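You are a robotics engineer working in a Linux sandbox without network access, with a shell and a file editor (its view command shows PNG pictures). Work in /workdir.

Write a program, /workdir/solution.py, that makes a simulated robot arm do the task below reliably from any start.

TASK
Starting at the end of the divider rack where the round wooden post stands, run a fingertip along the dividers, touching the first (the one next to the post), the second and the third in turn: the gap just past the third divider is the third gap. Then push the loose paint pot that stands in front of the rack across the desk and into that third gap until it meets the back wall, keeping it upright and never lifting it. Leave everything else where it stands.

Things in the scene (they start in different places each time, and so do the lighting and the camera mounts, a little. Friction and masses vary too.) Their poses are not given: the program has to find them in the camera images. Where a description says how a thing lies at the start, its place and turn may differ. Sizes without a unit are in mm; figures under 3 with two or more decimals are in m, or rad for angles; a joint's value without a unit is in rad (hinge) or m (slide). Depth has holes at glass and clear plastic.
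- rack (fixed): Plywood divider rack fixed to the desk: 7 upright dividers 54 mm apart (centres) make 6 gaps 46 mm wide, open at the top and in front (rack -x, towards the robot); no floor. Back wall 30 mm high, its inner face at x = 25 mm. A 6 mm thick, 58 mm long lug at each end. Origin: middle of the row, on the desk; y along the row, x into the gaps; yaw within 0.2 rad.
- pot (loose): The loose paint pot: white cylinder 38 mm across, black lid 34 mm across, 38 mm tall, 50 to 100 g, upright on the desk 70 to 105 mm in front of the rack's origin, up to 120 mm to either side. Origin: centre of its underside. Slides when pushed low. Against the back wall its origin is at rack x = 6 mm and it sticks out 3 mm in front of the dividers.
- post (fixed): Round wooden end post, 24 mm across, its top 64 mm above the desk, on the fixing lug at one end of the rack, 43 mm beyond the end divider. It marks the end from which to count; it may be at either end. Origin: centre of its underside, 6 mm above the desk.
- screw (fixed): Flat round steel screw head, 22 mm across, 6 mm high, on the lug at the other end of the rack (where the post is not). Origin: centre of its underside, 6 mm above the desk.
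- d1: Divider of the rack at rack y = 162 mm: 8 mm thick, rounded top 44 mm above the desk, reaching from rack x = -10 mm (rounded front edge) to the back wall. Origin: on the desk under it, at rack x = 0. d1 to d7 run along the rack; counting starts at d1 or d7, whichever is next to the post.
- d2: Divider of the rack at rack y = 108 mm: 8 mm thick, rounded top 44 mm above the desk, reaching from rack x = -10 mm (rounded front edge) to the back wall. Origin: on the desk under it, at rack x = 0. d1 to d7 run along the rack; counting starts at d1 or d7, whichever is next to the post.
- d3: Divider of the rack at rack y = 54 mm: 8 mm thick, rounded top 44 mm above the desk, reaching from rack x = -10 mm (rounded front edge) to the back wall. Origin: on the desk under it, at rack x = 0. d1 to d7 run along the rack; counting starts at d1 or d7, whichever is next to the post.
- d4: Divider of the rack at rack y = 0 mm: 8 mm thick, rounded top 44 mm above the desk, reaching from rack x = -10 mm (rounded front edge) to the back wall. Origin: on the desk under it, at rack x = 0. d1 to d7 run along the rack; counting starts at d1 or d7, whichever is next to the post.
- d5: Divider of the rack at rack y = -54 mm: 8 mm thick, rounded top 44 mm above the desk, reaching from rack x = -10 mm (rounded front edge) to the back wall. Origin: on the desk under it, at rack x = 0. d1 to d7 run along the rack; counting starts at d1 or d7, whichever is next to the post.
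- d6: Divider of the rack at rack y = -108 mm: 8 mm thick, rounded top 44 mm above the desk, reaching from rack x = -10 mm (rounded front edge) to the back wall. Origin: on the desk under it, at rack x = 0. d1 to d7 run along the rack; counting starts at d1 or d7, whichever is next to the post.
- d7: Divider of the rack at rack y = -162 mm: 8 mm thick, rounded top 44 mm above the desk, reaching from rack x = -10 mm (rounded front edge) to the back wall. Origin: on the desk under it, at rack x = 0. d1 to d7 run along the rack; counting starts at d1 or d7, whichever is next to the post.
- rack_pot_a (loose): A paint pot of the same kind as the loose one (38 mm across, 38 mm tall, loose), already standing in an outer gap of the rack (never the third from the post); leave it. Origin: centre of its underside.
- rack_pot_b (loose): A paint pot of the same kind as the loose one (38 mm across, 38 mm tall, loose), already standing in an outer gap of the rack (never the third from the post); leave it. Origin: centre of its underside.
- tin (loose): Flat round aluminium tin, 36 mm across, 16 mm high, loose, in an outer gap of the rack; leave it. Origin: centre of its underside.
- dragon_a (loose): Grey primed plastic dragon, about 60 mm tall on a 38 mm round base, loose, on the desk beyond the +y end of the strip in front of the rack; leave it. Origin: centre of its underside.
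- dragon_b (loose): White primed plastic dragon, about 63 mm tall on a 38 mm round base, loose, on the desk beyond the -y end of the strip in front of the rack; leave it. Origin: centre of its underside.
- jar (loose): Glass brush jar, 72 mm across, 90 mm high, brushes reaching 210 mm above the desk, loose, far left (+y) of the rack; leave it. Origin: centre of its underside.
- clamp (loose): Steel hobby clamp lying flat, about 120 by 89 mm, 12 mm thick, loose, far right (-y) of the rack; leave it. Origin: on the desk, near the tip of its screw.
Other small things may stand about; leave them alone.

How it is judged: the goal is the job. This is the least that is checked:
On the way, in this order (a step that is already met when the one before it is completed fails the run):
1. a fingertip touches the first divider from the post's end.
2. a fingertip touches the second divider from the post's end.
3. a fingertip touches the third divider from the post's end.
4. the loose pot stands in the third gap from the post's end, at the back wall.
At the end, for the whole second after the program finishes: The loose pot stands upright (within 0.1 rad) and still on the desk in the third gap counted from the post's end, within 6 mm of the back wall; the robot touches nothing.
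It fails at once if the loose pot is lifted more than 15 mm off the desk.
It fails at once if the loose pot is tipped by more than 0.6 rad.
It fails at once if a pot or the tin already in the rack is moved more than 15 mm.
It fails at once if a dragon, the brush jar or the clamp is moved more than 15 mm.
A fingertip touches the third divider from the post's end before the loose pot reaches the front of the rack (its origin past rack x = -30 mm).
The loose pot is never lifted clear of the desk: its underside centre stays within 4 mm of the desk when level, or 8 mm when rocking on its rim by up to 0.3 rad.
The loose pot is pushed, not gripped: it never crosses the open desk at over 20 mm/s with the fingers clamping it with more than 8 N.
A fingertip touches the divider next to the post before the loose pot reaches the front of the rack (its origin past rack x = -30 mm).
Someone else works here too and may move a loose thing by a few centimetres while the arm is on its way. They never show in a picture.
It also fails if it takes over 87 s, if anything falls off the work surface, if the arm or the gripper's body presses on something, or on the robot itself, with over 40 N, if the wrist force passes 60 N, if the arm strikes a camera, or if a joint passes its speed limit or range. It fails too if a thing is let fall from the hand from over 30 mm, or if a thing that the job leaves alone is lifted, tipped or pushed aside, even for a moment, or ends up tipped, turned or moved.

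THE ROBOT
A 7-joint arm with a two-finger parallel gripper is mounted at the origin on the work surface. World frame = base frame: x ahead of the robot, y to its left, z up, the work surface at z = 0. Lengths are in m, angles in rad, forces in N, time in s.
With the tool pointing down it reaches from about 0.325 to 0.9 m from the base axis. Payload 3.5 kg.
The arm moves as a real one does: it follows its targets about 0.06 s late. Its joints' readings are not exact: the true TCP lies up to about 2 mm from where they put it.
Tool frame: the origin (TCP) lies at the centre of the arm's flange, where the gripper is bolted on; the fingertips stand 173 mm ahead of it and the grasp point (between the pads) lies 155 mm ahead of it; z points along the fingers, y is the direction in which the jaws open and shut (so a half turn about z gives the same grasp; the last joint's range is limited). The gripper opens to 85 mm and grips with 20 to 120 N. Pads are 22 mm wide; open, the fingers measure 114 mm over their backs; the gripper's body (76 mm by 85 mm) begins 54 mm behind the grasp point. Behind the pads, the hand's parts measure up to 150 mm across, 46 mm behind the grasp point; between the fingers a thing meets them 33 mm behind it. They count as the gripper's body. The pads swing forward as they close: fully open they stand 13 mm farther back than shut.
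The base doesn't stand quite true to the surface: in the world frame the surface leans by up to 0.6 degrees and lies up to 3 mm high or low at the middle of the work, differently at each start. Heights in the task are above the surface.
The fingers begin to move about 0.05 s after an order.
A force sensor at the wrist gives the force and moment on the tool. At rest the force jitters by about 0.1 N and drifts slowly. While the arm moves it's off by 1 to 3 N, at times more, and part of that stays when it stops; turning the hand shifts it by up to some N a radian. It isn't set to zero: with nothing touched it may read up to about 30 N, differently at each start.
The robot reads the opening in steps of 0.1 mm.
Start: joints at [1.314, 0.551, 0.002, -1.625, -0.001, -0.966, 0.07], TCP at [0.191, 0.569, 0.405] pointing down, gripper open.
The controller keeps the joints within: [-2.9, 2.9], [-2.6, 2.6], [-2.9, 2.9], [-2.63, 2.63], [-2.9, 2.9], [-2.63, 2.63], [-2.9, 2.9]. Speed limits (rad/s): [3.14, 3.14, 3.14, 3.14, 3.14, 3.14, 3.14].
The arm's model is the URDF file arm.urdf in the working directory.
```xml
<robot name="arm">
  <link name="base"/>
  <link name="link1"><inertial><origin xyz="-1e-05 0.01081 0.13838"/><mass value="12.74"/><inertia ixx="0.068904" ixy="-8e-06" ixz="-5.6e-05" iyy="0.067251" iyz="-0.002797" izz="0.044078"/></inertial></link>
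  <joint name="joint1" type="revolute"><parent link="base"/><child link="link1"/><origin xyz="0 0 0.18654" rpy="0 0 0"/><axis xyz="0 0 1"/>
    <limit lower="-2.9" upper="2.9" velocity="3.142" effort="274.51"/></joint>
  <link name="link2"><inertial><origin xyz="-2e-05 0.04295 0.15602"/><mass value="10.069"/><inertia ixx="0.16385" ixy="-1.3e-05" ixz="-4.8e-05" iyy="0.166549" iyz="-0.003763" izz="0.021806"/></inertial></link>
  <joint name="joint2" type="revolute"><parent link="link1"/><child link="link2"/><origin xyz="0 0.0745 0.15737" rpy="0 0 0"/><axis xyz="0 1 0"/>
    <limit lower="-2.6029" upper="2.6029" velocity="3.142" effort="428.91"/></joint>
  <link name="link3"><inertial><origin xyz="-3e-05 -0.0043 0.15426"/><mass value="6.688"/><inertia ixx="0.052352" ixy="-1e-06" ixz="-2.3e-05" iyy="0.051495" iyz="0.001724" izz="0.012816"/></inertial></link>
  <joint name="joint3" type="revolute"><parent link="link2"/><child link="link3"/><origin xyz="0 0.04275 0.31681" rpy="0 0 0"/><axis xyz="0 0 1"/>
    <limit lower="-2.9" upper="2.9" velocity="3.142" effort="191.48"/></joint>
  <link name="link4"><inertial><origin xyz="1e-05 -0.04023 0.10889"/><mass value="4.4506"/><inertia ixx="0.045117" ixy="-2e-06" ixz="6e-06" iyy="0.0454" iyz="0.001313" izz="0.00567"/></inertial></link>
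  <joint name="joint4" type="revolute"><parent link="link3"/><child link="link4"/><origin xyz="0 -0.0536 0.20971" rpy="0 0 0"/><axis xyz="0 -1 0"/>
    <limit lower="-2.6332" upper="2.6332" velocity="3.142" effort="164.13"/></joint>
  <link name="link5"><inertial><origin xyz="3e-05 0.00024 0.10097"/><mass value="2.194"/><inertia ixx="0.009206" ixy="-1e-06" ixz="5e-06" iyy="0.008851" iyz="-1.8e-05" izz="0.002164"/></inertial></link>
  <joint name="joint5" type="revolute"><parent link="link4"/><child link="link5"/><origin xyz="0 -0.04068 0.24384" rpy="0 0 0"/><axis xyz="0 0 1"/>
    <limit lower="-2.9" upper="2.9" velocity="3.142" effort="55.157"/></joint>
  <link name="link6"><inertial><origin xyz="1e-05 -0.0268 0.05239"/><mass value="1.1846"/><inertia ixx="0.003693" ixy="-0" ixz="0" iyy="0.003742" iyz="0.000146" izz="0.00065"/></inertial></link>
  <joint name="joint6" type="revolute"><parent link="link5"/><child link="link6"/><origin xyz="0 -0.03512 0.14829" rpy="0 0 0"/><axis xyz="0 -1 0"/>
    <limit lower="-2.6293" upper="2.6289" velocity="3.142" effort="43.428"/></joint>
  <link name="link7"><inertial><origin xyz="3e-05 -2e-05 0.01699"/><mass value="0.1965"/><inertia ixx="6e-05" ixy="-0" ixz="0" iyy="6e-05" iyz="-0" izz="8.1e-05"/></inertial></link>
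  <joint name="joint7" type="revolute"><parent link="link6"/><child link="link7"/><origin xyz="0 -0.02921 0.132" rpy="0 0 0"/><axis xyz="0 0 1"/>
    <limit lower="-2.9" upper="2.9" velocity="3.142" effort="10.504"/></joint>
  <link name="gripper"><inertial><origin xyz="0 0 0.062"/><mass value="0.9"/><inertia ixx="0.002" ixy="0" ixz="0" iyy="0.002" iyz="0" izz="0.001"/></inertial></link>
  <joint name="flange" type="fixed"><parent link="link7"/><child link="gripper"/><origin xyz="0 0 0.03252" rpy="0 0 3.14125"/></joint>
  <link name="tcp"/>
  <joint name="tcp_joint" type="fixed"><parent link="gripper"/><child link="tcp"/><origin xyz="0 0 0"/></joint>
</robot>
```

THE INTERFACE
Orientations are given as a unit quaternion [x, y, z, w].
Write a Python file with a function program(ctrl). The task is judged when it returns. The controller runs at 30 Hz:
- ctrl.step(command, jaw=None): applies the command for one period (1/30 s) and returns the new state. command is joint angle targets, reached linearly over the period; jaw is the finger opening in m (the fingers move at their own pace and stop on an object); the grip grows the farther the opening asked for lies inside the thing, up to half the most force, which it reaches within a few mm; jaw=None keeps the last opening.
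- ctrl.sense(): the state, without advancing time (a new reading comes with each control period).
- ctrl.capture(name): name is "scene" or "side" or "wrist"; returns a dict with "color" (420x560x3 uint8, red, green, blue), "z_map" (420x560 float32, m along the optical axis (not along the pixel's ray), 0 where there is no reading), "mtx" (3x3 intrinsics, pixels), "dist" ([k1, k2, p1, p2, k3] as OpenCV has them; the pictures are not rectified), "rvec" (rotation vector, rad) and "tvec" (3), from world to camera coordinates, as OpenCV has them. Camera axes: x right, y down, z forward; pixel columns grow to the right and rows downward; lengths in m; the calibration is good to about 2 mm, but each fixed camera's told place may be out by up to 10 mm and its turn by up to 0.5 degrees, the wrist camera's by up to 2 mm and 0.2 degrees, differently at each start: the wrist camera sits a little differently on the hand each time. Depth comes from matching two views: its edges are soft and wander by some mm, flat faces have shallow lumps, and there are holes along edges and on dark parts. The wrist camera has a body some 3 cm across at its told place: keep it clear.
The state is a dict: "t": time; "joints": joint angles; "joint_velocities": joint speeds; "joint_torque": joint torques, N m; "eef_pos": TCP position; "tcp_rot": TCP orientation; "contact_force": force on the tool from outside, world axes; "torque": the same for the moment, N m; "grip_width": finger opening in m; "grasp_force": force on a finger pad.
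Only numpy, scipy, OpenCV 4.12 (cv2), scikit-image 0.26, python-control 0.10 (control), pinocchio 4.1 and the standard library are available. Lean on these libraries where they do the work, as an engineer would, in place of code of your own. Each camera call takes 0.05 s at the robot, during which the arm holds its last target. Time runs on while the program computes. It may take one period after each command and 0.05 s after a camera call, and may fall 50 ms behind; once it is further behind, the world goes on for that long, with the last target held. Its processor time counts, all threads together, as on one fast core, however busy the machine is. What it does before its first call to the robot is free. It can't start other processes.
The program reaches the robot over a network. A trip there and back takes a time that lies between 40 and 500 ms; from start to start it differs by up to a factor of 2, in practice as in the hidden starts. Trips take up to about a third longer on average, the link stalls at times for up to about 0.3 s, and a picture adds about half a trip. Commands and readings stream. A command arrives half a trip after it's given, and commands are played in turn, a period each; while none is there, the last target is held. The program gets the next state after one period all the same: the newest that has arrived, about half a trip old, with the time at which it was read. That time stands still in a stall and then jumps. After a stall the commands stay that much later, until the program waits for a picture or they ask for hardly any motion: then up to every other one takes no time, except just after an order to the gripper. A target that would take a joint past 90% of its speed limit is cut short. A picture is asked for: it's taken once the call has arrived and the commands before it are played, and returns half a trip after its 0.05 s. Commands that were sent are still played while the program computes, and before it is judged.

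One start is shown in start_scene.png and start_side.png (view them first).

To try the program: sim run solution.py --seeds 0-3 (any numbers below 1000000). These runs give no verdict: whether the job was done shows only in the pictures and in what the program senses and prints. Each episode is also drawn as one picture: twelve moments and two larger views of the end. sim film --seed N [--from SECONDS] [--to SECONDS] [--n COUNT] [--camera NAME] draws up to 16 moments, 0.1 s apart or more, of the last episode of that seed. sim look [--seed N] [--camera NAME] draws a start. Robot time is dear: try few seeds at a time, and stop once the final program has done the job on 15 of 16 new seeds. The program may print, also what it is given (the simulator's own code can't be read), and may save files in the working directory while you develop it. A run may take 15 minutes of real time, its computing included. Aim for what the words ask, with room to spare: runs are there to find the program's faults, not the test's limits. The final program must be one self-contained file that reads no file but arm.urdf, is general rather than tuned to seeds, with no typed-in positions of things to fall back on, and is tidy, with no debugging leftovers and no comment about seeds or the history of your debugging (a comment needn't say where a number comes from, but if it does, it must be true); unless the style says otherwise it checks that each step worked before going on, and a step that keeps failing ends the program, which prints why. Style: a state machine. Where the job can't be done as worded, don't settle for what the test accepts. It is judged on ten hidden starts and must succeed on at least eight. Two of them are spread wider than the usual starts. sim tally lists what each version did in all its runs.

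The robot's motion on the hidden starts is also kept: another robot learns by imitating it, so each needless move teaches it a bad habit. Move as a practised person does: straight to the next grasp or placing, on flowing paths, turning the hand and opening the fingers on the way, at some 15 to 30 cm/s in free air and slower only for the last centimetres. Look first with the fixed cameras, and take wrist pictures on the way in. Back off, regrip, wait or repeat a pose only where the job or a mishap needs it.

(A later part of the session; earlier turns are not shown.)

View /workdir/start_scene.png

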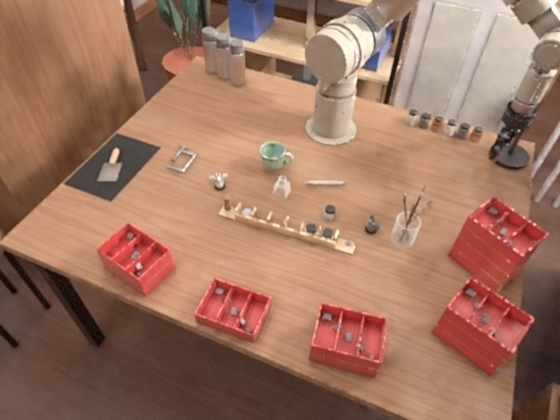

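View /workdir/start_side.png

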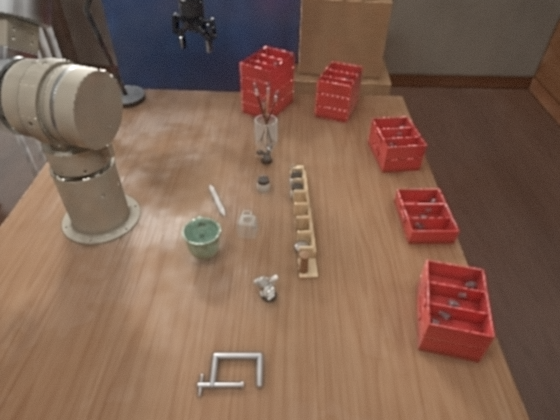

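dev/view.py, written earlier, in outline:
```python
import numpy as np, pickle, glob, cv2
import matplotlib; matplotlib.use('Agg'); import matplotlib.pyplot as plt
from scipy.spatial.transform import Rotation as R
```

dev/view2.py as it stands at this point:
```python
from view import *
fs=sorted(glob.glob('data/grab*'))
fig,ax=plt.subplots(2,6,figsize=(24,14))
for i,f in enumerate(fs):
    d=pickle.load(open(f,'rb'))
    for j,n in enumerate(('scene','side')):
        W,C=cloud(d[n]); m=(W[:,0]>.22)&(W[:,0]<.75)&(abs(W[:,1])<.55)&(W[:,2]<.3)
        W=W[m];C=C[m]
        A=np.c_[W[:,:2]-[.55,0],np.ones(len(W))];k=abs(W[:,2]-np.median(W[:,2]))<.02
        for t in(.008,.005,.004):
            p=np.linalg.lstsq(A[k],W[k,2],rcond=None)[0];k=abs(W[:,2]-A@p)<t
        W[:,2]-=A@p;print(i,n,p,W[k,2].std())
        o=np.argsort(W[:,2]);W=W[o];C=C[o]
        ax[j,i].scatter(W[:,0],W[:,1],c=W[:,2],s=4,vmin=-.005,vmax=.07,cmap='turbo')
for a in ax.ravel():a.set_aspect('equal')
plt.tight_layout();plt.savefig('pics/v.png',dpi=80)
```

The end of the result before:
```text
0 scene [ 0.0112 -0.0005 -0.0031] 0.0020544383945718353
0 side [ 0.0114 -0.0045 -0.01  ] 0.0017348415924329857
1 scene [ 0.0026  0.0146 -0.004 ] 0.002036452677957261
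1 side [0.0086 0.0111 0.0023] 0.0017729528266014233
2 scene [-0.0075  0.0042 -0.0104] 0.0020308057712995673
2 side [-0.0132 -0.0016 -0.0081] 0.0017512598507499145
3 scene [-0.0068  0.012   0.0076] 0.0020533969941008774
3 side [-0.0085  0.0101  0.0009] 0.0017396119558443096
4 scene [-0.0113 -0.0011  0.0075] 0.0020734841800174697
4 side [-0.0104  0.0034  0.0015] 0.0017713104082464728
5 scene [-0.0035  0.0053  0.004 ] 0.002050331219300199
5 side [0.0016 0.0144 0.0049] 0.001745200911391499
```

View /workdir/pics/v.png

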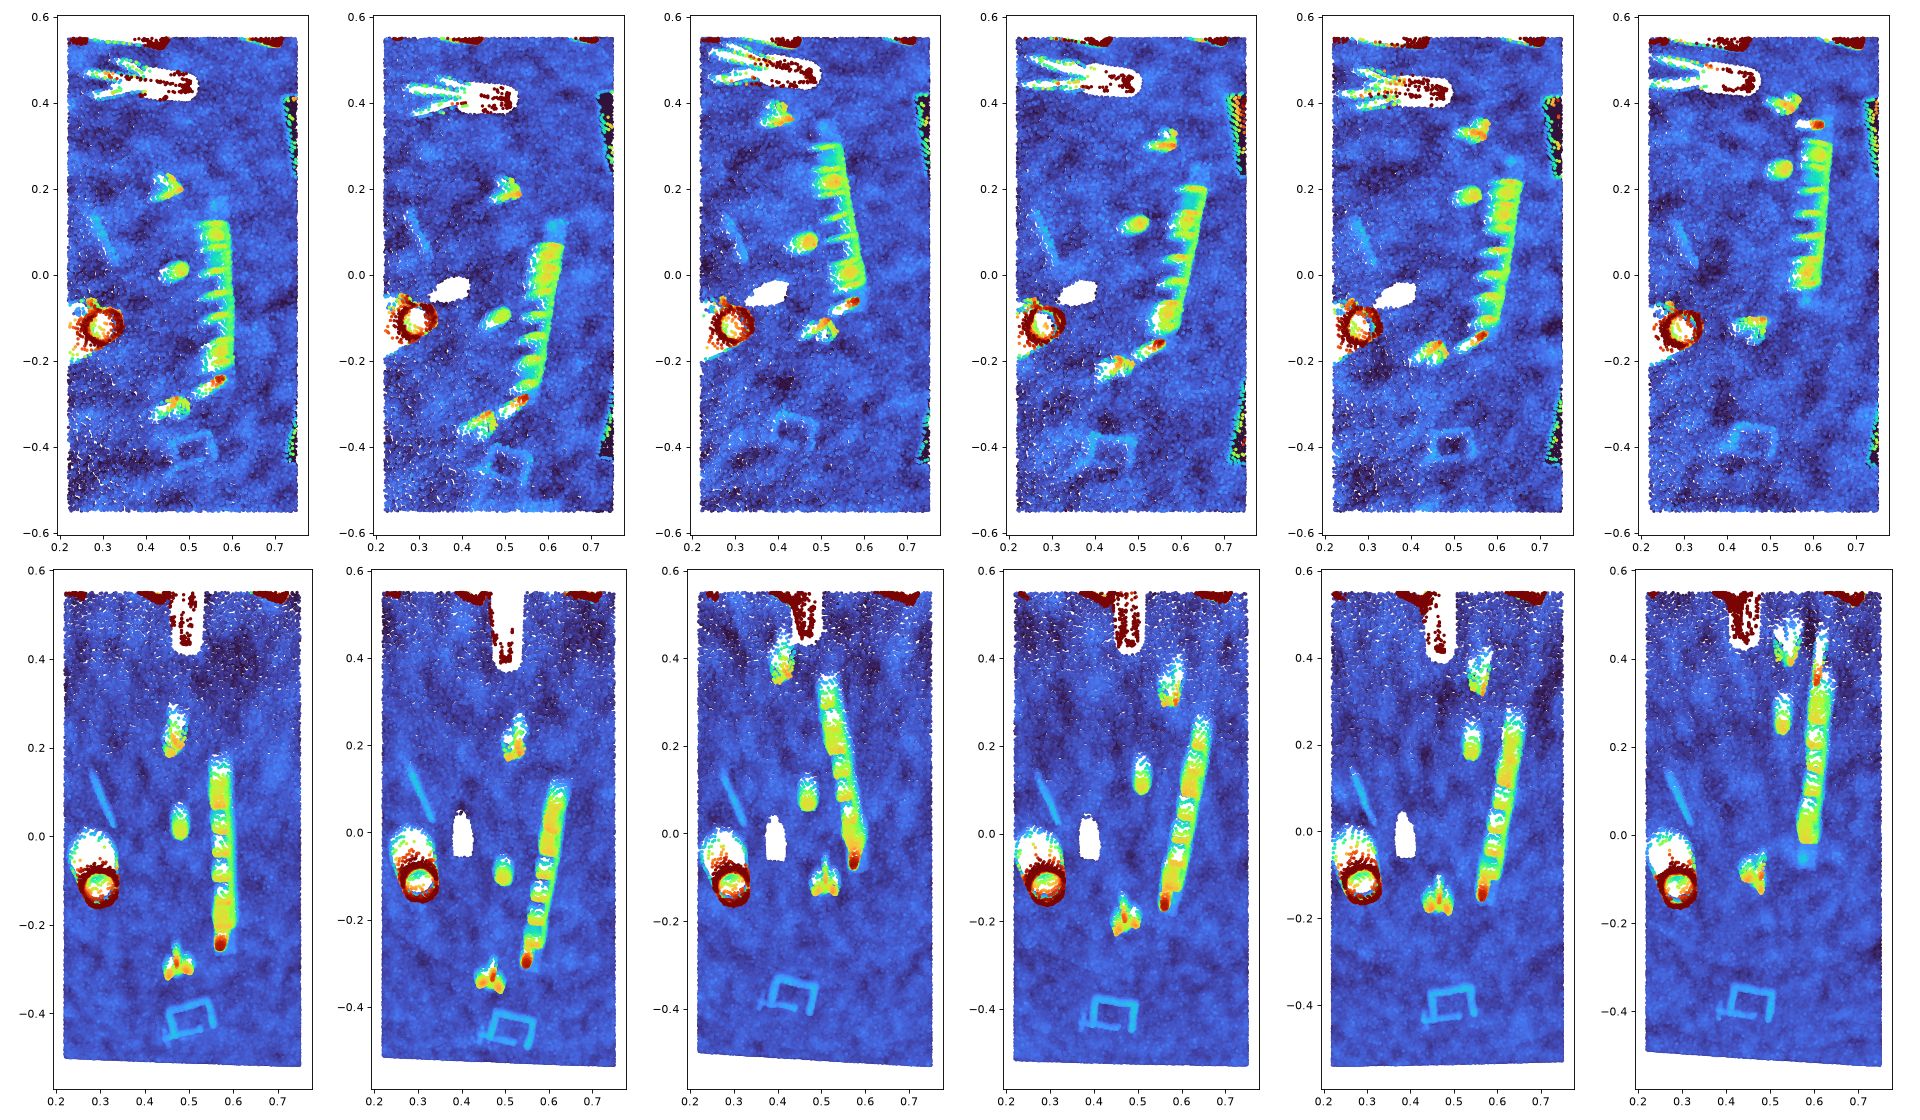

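```bash
cd /workdir; cat > dev/lib.py <<'E'
import numpy as np, cv2, pinocchio as pin
from scipy import ndimage
DT=1/30; TIP=0.173
model=pin.buildModelFromUrdf('arm.urdf'); data=model.createData(); FID=model.getFrameId('tcp')
def rot(psi):
    c,s=np.cos(psi),np.sin(psi); return np.array([[c,s,0],[s,-c,0],[0,0,-1.]])
def fk(q):
    pin.framesForwardKinematics(model,data,np.array(q));M=data.oMf[FID]
    return np.r_[M.translation+TIP*M.rotation[:,2],np.arctan2(M.rotation[1,0],M.rotation[0,0])]
def ik(p,q):
    R=rot(p[3]);t=p[:3]+[0,0,TIP];q=q.copy();free=[0,1,3,4,5,6]
    for _ in range(20):
        J=pin.computeFrameJacobian(model,data,q,FID,pin.LOCAL_WORLD_ALIGNED);pin.framesForwardKinematics(model,data,q);M=data.oMf[FID]
        e=np.r_[t-M.translation,pin.log3(R@M.rotation.T)]
        if abs(e).max()<1e-7:break
        q[free]+=np.linalg.solve(J[:,free],e)
    return q
def cloud(c):
    h,w=c['z_map'].shape
    uv=np.stack(np.meshgrid(np.arange(w),np.arange(h)),-1).reshape(-1,1,2).astype(np.float64)
    n=cv2.undistortPoints(uv,np.array(c['mtx']),np.array(c['dist'])).reshape(-1,2)
    z=c['z_map'].reshape(-1)
    P=np.c_[n*z[:,None],z]
    Rm=cv2.Rodrigues(np.array(c['rvec'],float))[0]
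    W=(P-np.array(c['tvec']).ravel())@Rm
    return W[z>0],c['color'].reshape(-1,3)[z>0]
def coarse(pics):
    cell=.004;x0,y0=.3,-.6;nx,ny=125,300;H=np.zeros((nx,ny))
    for c in pics:
        W,_=cloud(c);W=W[(W[:,0]>x0)&(W[:,0]<x0+nx*cell)&(W[:,1]>y0)&(W[:,1]<y0+ny*cell)&(abs(W[:,2])<.3)]
        A=np.c_[W[:,:2],np.ones(len(W))];k=abs(W[:,2]-np.median(W[:,2]))<.02
        for t in(.008,.005,.004):
            p=np.linalg.lstsq(A[k],W[k,2],rcond=None)[0];k=abs(W[:,2]-A@p)<t
        np.maximum.at(H,(((W[:,0]-x0)/cell).astype(int),((W[:,1]-y0)/cell).astype(int)),W[:,2]-A@p)
    occ=((H>.024)&(H<.075)).astype(np.float32)
    gx,gy=np.meshgrid(np.arange(-30,31)*cell,np.arange(-65,66)*cell,indexing='ij');best=(-1e9,)
    for yaw in np.arange(-.36,.361,.02):
        u=gx*np.cos(yaw)+gy*np.sin(yaw);v=-gx*np.sin(yaw)+gy*np.cos(yaw)
        for side in(1,-1):
            T=np.where((abs(u-.01)<.04)&(abs(v)<.235),-.5,0)
            T[(abs(u-.01)<.021)&(abs(v)<.168)]=1
            T[np.hypot(u-.005,v-side*.205)<.014]=3
            S=cv2.filter2D(occ,-1,T.astype(np.float32),borderType=cv2.BORDER_CONSTANT);i,j=np.unravel_index(S.argmax(),S.shape)
            if S[i,j]>best[0]:best=(S[i,j],x0+(i+.5)*cell,y0+(j+.5)*cell,yaw,side)
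    return best,H
E
cat > dev/exp1.py <<'E'
import sys; sys.path.insert(0,'dev')
from lib import *
import pickle,time
def program(ctrl):
    log=[];pics=[]
    s=ctrl.sense();st={'q':np.array(s['joints'])};st['q'][2]=0;st['p']=fk(st['q'])
    def step(p,jaw=None):
        st['q']=ik(p,st['q']);st['p']=p;s=ctrl.step(st['q'],jaw);log.append((p.copy(),st['q'].copy(),s));return s
    def move(p,T,jaw=None):
        a=st['p'];n=int(T*30)
        for i in range(1,n+1):
            u=i/n;step(a+(p-a)*(10*u**3-15*u**4+6*u**5),jaw)
    def cap(n):
        c=ctrl.capture(n);pics.append((n,c,ctrl.sense(),st['p'].copy()));return c
    (sc,x,y,yaw,side),H=coarse([cap('scene'),cap('side')]);print(sc,x,y,yaw,side)
    def W(u,v,z,h=0):return np.array([x+u*np.cos(yaw)-v*np.sin(yaw),y+u*np.sin(yaw)+v*np.cos(yaw),z,yaw+h])
    move(W(-.04,side*.10,.24),2.5,0.);
    for _ in range(6):step(st['p'])
    cap('wrist')
    move(W(-.04,side*.12,.14),.9);cap('wrist')
    move(W(-.03,side*.135,.085),.8);cap('wrist');cap('wrist')
    move(W(.007,side*.162,.056),.8);cap('wrist')
    for _ in range(15):s=step(st['p'])
    f0=np.array(s['contact_force'])
    while st['p'][2]>.032:
        s=step(st['p']-[0,0,.004/30,0])
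        if s['contact_force'][2]-f0[2]>6:break
    for _ in range(20):step(st['p'])
    cap('wrist')
    move(st['p']+[0,0,.012,0],.6)
    move(W(.007,side*.054,.06),1.0);cap('wrist')
    move(W(-.11,0,.09),1.0,.016);cap('wrist')
    for _ in range(10):step(st['p'])
    pickle.dump((log,pics,(x,y,yaw,side)),open('data/exp1_%d.pkl'%(y*1000),'wb'))
E
sim run dev/exp1.py --seeds 1; ls data pics
```

```text
seed 1: ran (17.73 s, 0.23 s of it while the program computed)
  peaks (forces smoothed over 0.04 s; joint_speed as a share of its limit): {'wrist_N': 14.75, 'joint_speed': 0.23}
  printed:
    556.5 0.55 0.09000000000000008 0.16000000000000048 1
seed 1 drawn, picture: /workdir/pics/film_7_1.png
1 run
data:
exp1_90.pkl
grab_0_97247.pkl
grab_1_50384.pkl
grab_2_67409.pkl
grab_3_38191.pkl
grab_4_88355.pkl
grab_5_4891.pkl

pics:
film_7_1.png
look_1.png
look_2.png
look_3.png
look_4.png
v.png
```

```bash
cd /workdir; cat > dev/an1.py <<'E'
import sys;from view import *
from lib import fk
log,pics,rk=pickle.load(open(sys.argv[1],'rb'))
t=np.array([l[2]['t'] for l in log]);P=np.array([l[0] for l in log]);Q=np.array([l[1] for l in log]);q=np.array([l[2]['joints'] for l in log])
M=np.array([fk(x) for x in q]);F=np.array([l[2]['contact_force'] for l in log]);T=np.array([l[2]['torque'] for l in log])
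fig,ax=plt.subplots(5,1,figsize=(18,14),sharex=True)
ax[0].plot(P[:,2]);ax[0].plot(M[:,2]);ax[0].set_ylim(.03,.1)
ax[1].plot((M-P)[:,:3]*1000);ax[1].set_ylim(-8,8);ax[2].plot(F-F[0]);ax[3].plot(q-Q);ax[3].set_ylim(-.01,.01);ax[3].legend(range(1,8));ax[4].plot(np.diff(t));ax[4].plot([l[2]['grip_width'] for l in log])
for a in ax:a.grid()
plt.tight_layout();plt.savefig('pics/v.png',dpi=90)
w=[p for p in pics if p[0]=='wrist']
rows=[]
for _,c,s,p in w:
    z=c['z_map'];zz=cv2.applyColorMap(np.clip((z-np.percentile(z[z>0],99)+.1)/.1*255,0,255).astype(np.uint8),cv2.COLORMAP_TURBO);zz[z==0]=0
    rows.append(np.vstack([c['color'][...,::-1],zz]));print(z[z>0].min())
cv2.imwrite('pics/w.png',np.vstack([np.hstack(rows[:4]),np.hstack(rows[4:8])]))
E
python dev/an1.py data/exp1_90.pkl
```

View /workdir/pics/v.png

View /workdir/pics/w.png

View /workdir/pics/film_7_1.png

```text
0.067999184
0.06782412
0.067467496
0.067961164
0.06814016
0.0675172
0.06780479
0.0674068
```

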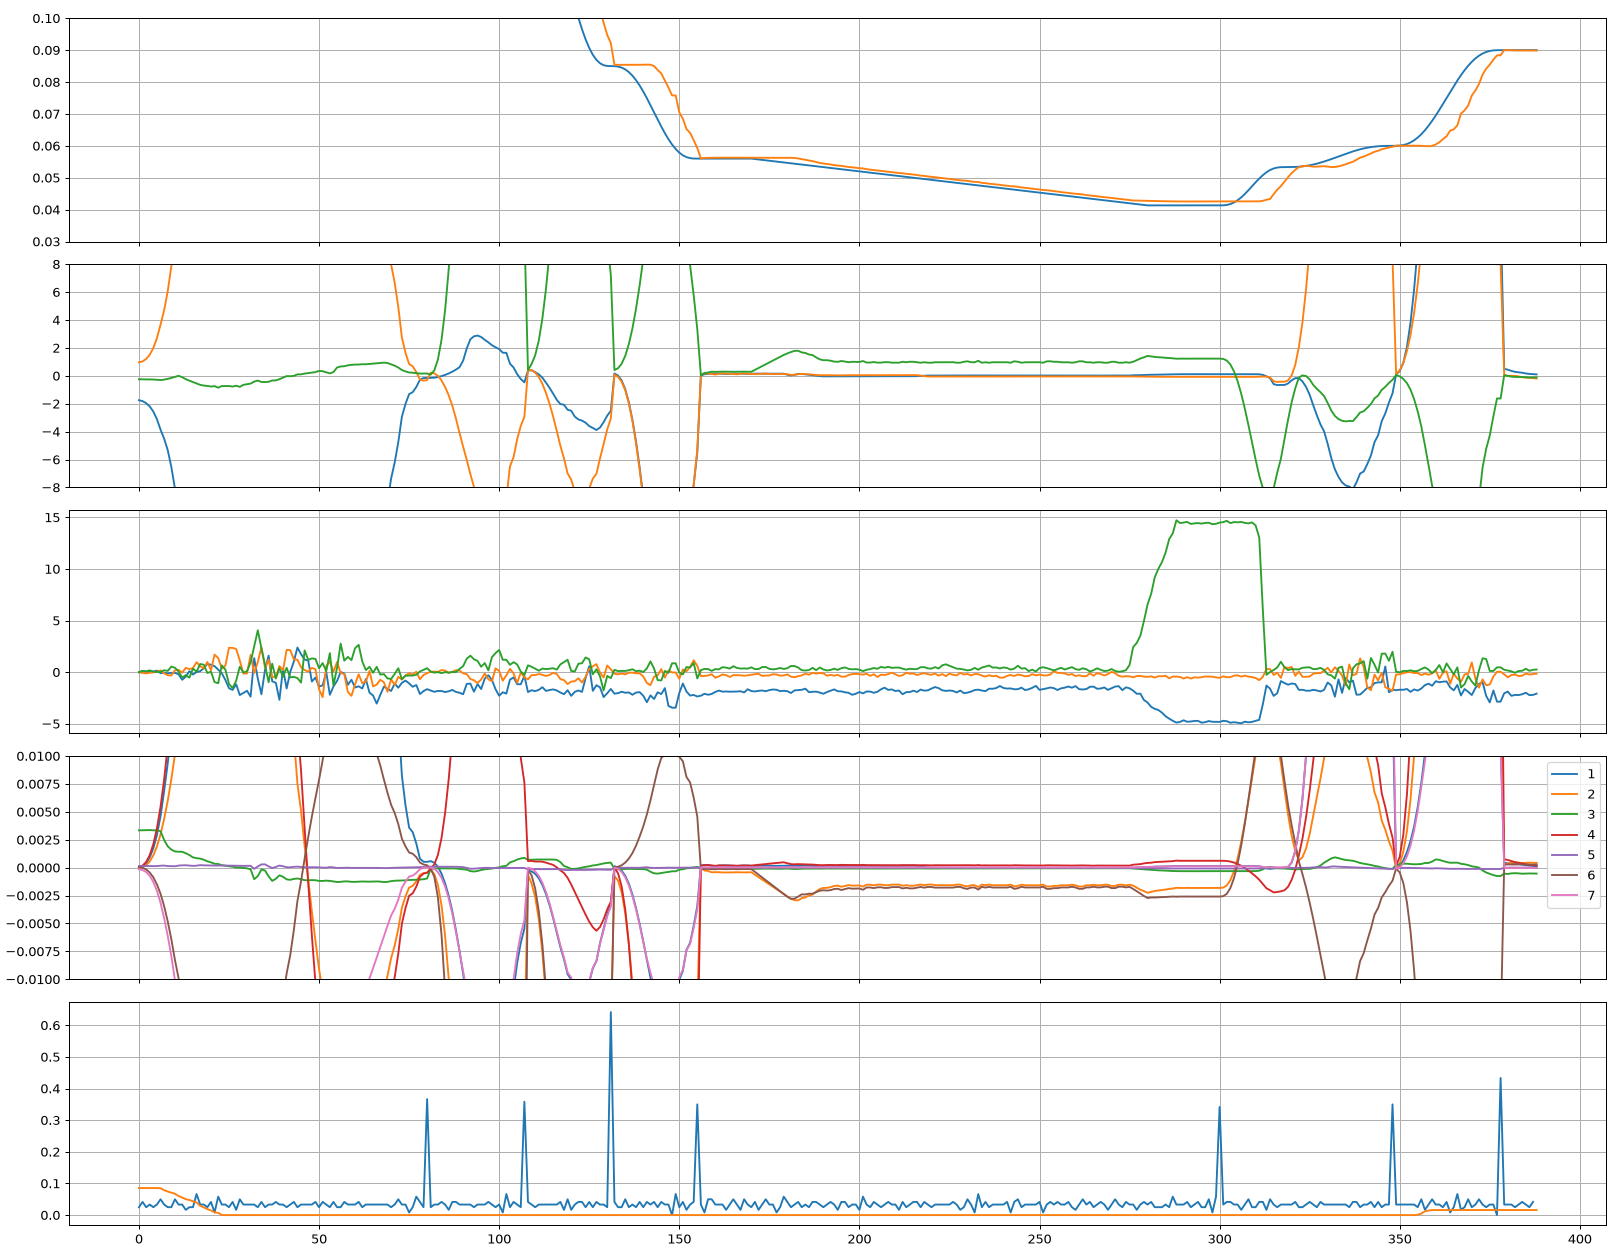

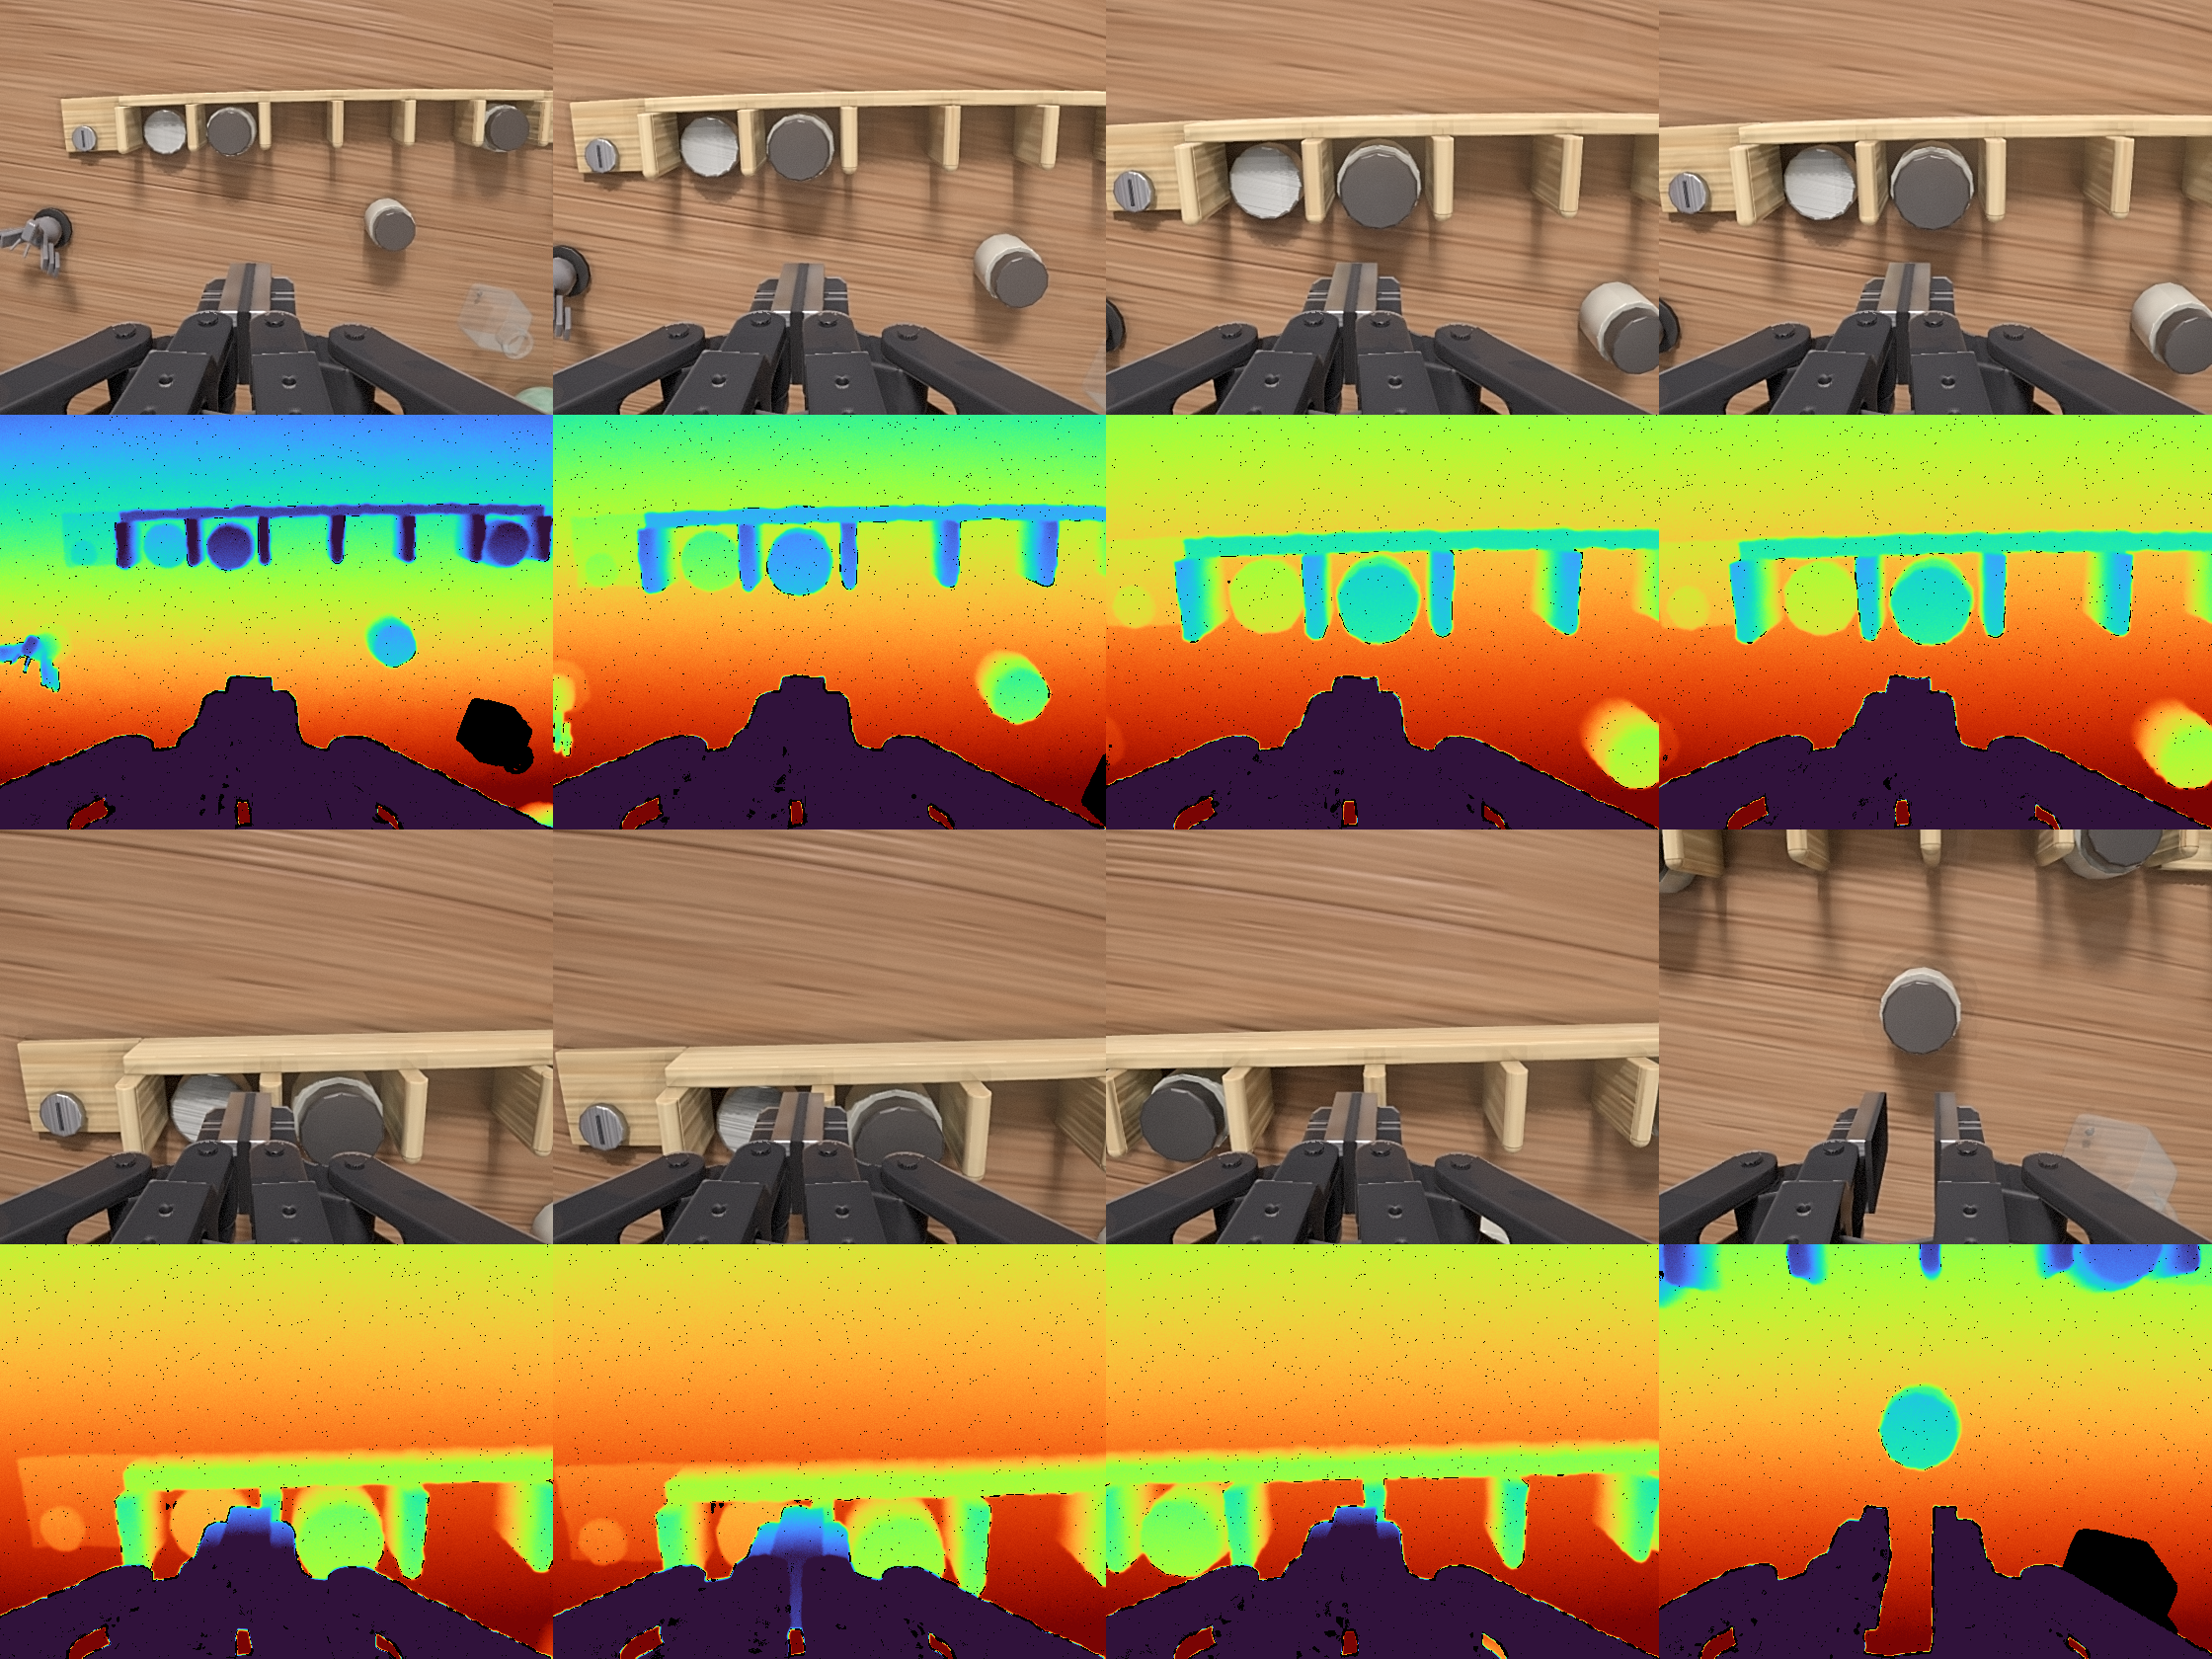

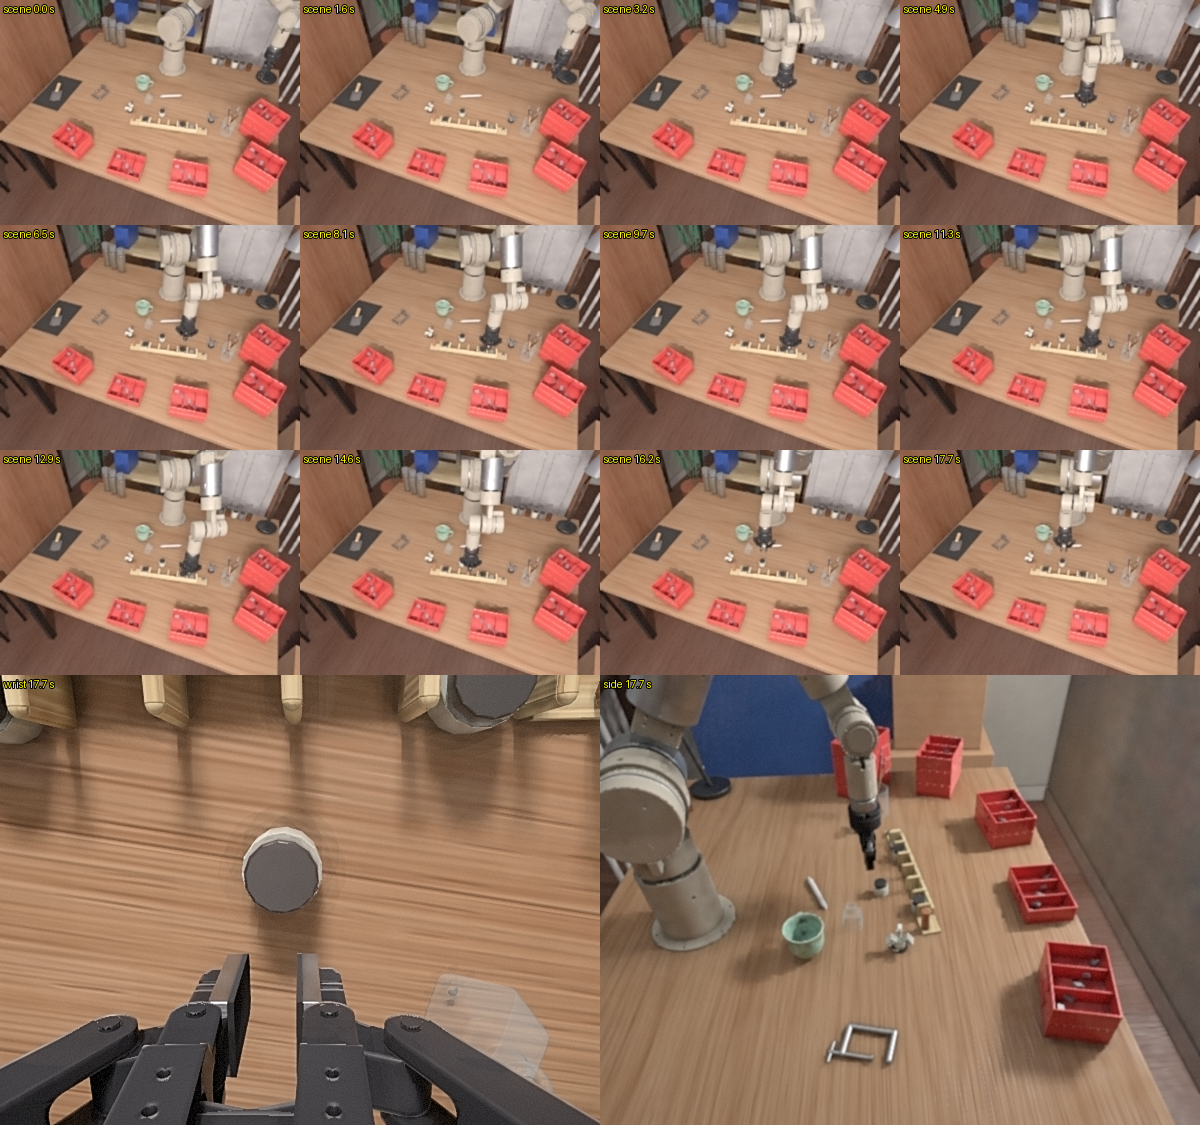

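```bash
cd /workdir; cat > dev/an2.py <<'E'
import sys;from view import *
log,pics,rk=pickle.load(open('data/exp1_90.pkl','rb'))
w=[p for p in pics if p[0]=='wrist']
fig,ax=plt.subplots(3,3,figsize=(22,16));ax=ax.ravel()
_,c,s,p=w[-1];W,C=cloud(c);Rt=R.from_quat(s['tcp_rot']).as_matrix();T=(W-s['eef_pos'])@Rt*1000;k=T[:,2]<178;T=T[k]
ax[0].scatter(T[:,1],173-T[:,2],c=T[:,0],s=1,vmin=-20,vmax=25,cmap='turbo');ax[1].scatter(T[:,0],173-T[:,2],c=abs(T[:,1]),s=1,cmap='turbo');
x,y,yaw,side=rk
for i,(_,c,s,p) in enumerate(w):
    W,C=cloud(c);A=np.c_[W[:,:2]-[x,y],np.ones(len(W))];k=abs(W[:,2])<.01
    for t in(.004,.002,.0015):
        pp=np.linalg.lstsq(A[k],W[k,2],rcond=None)[0];k=abs(W[:,2]-A@pp)<t
    h=(W[:,2]-A@pp)*1000;print(i,pp,(h[k]).std(), 'desk at touch',pp@[p[0]*0+w[5][3][0]-x,w[5][3][1]-y,1])
    d=W[:,:2]-[x,y];u=(d@[np.cos(yaw),np.sin(yaw)])*1000;v=(d@[-np.sin(yaw),np.cos(yaw)])*1000
    if i in(0,1,2):
        k=(h>3)&(h<50);ax[2+i].scatter(v[k],u[k],c=h[k],s=1,cmap='turbo')
    if i==2:
        k=(h>3)&(h<50)&(u>-5)&(u<15);ax[5].scatter(v[k],h[k],s=1)
        k=(h>3)&(h<50)&(abs(v-102)<2)|(h>3)&(h<50)&(abs(v-70)<10);ax[6].scatter(u[k],h[k],s=1)
    if i==7:
        k=(h>3)&(h<50)&(abs(v)<30)&(u<-30);ax[7].scatter(u[k],h[k],s=1);ax[8].scatter(v[k],u[k],c=h[k],s=2,cmap='turbo')
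for a in ax:a.set_aspect('equal');a.grid()
plt.tight_layout();plt.savefig('pics/v.png',dpi=90)
E
python dev/an2.py
```

View /workdir/pics/v.png

```text
0 [-0.0105 -0.0022 -0.0005] 0.6802975769641865 desk at touch -0.0006702591844844773
1 [-0.0107 -0.0018 -0.0006] 0.6398713041794388 desk at touch -0.0007274359529787192
2 [-0.011  -0.0017 -0.0007] 0.6198459930264265 desk at touch -0.0007492310298161201
3 [-0.011  -0.0018 -0.0007] 0.6219277805785016 desk at touch -0.000749750202209431
4 [-0.0112 -0.0018 -0.0007] 0.6141926527990594 desk at touch -0.0007550523086960217
5 [-0.0114 -0.0017 -0.0007] 0.6114481792139453 desk at touch -0.0007511900591643966
6 [-0.0114 -0.0013 -0.0007] 0.6156723554217863 desk at touch -0.0007423840114050113
7 [-0.0111 -0.001  -0.0008] 0.6180217314493089 desk at touch -0.0007657306753771632
```

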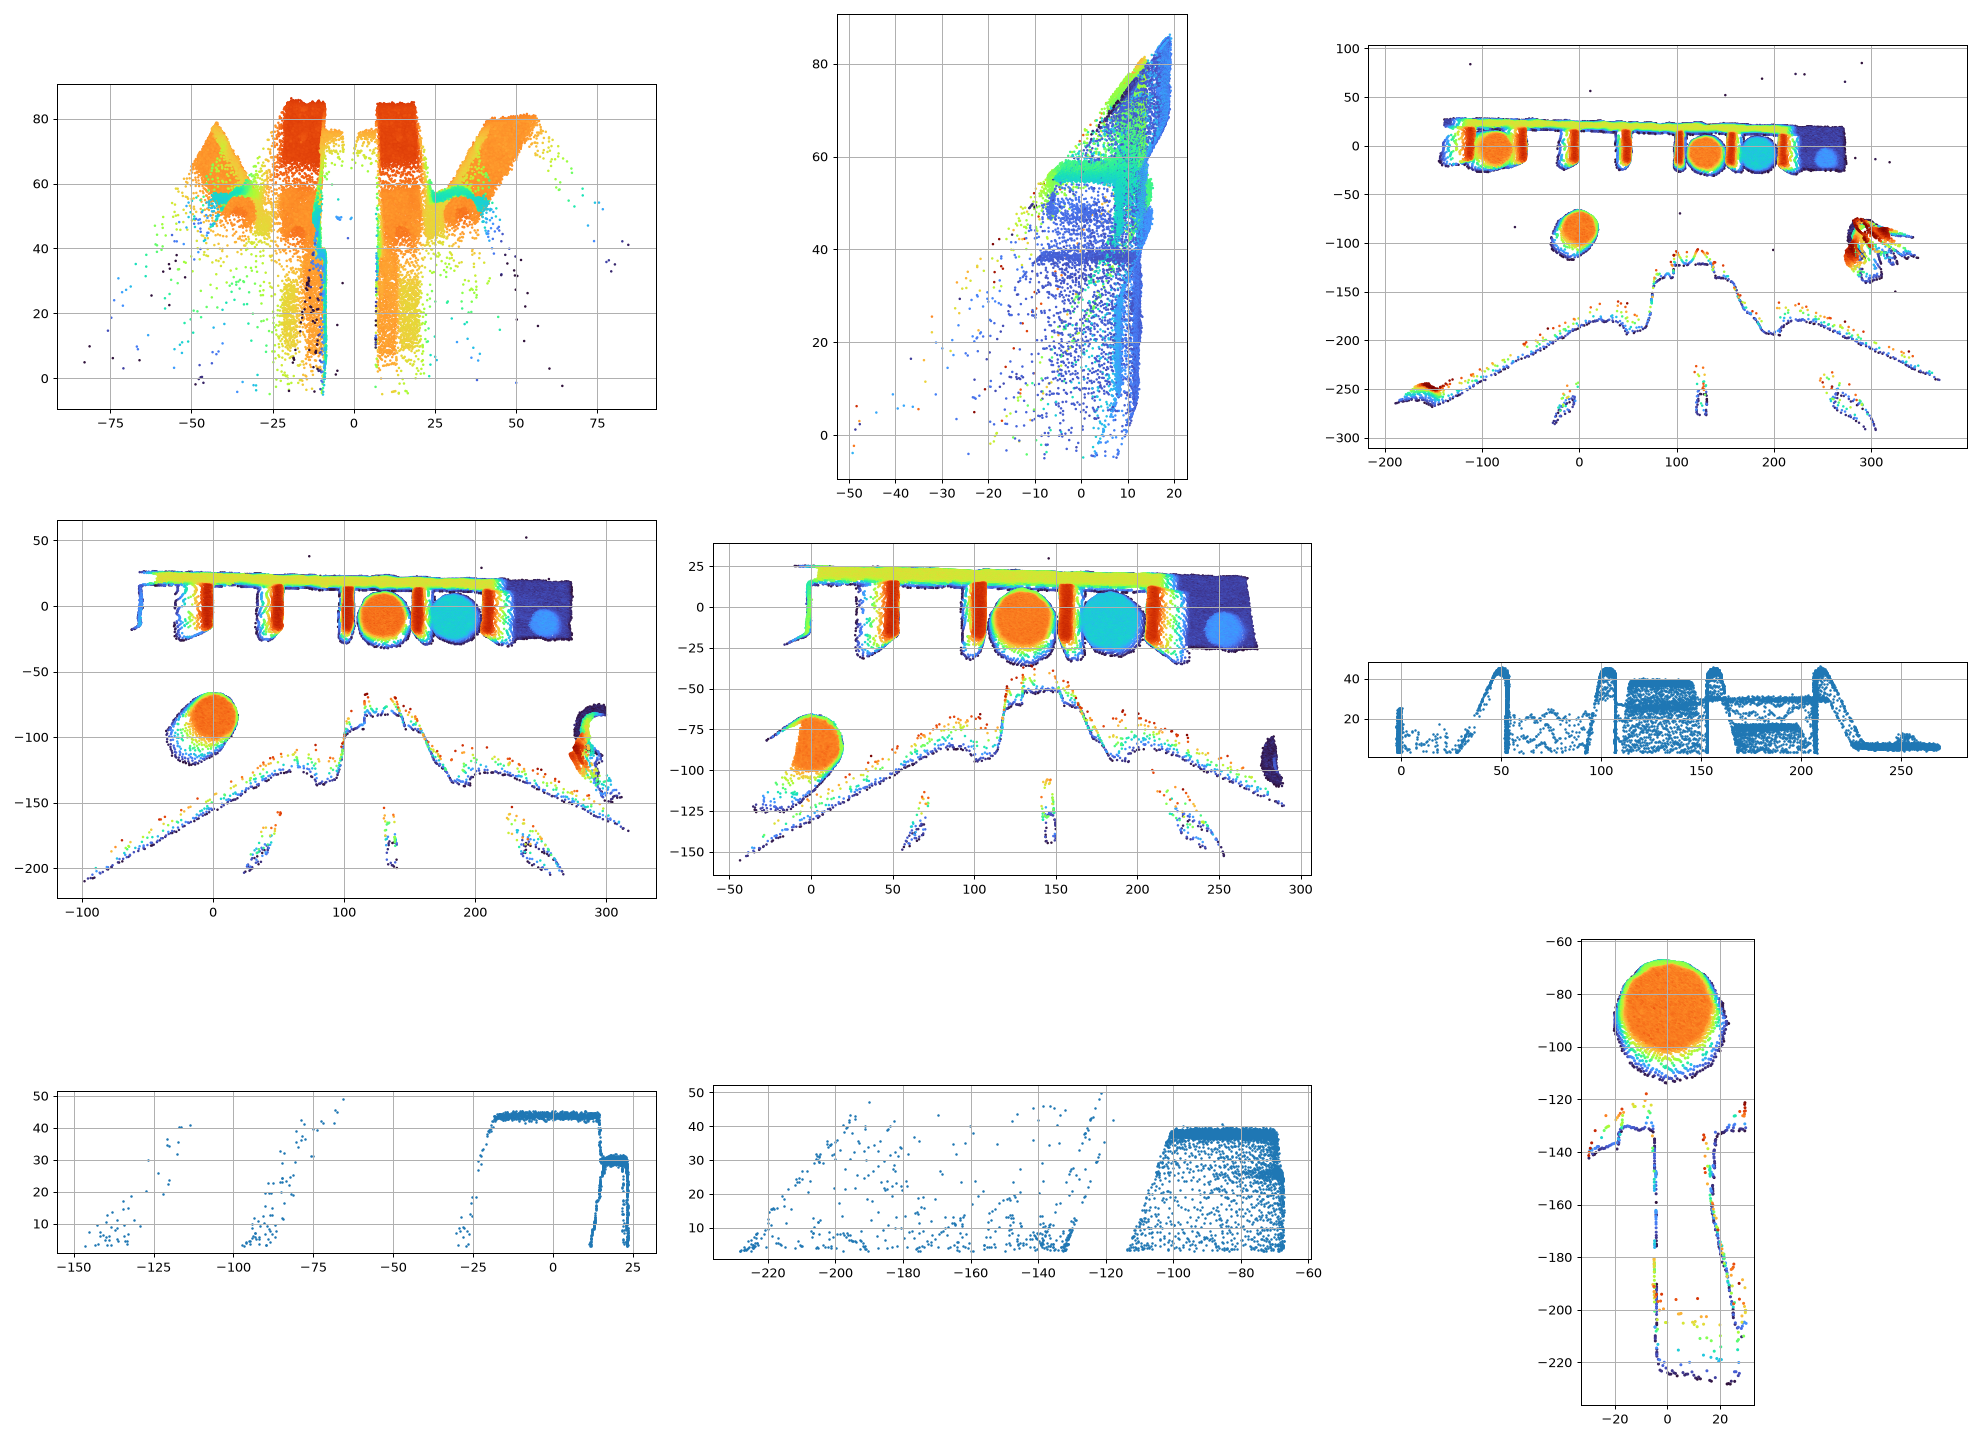

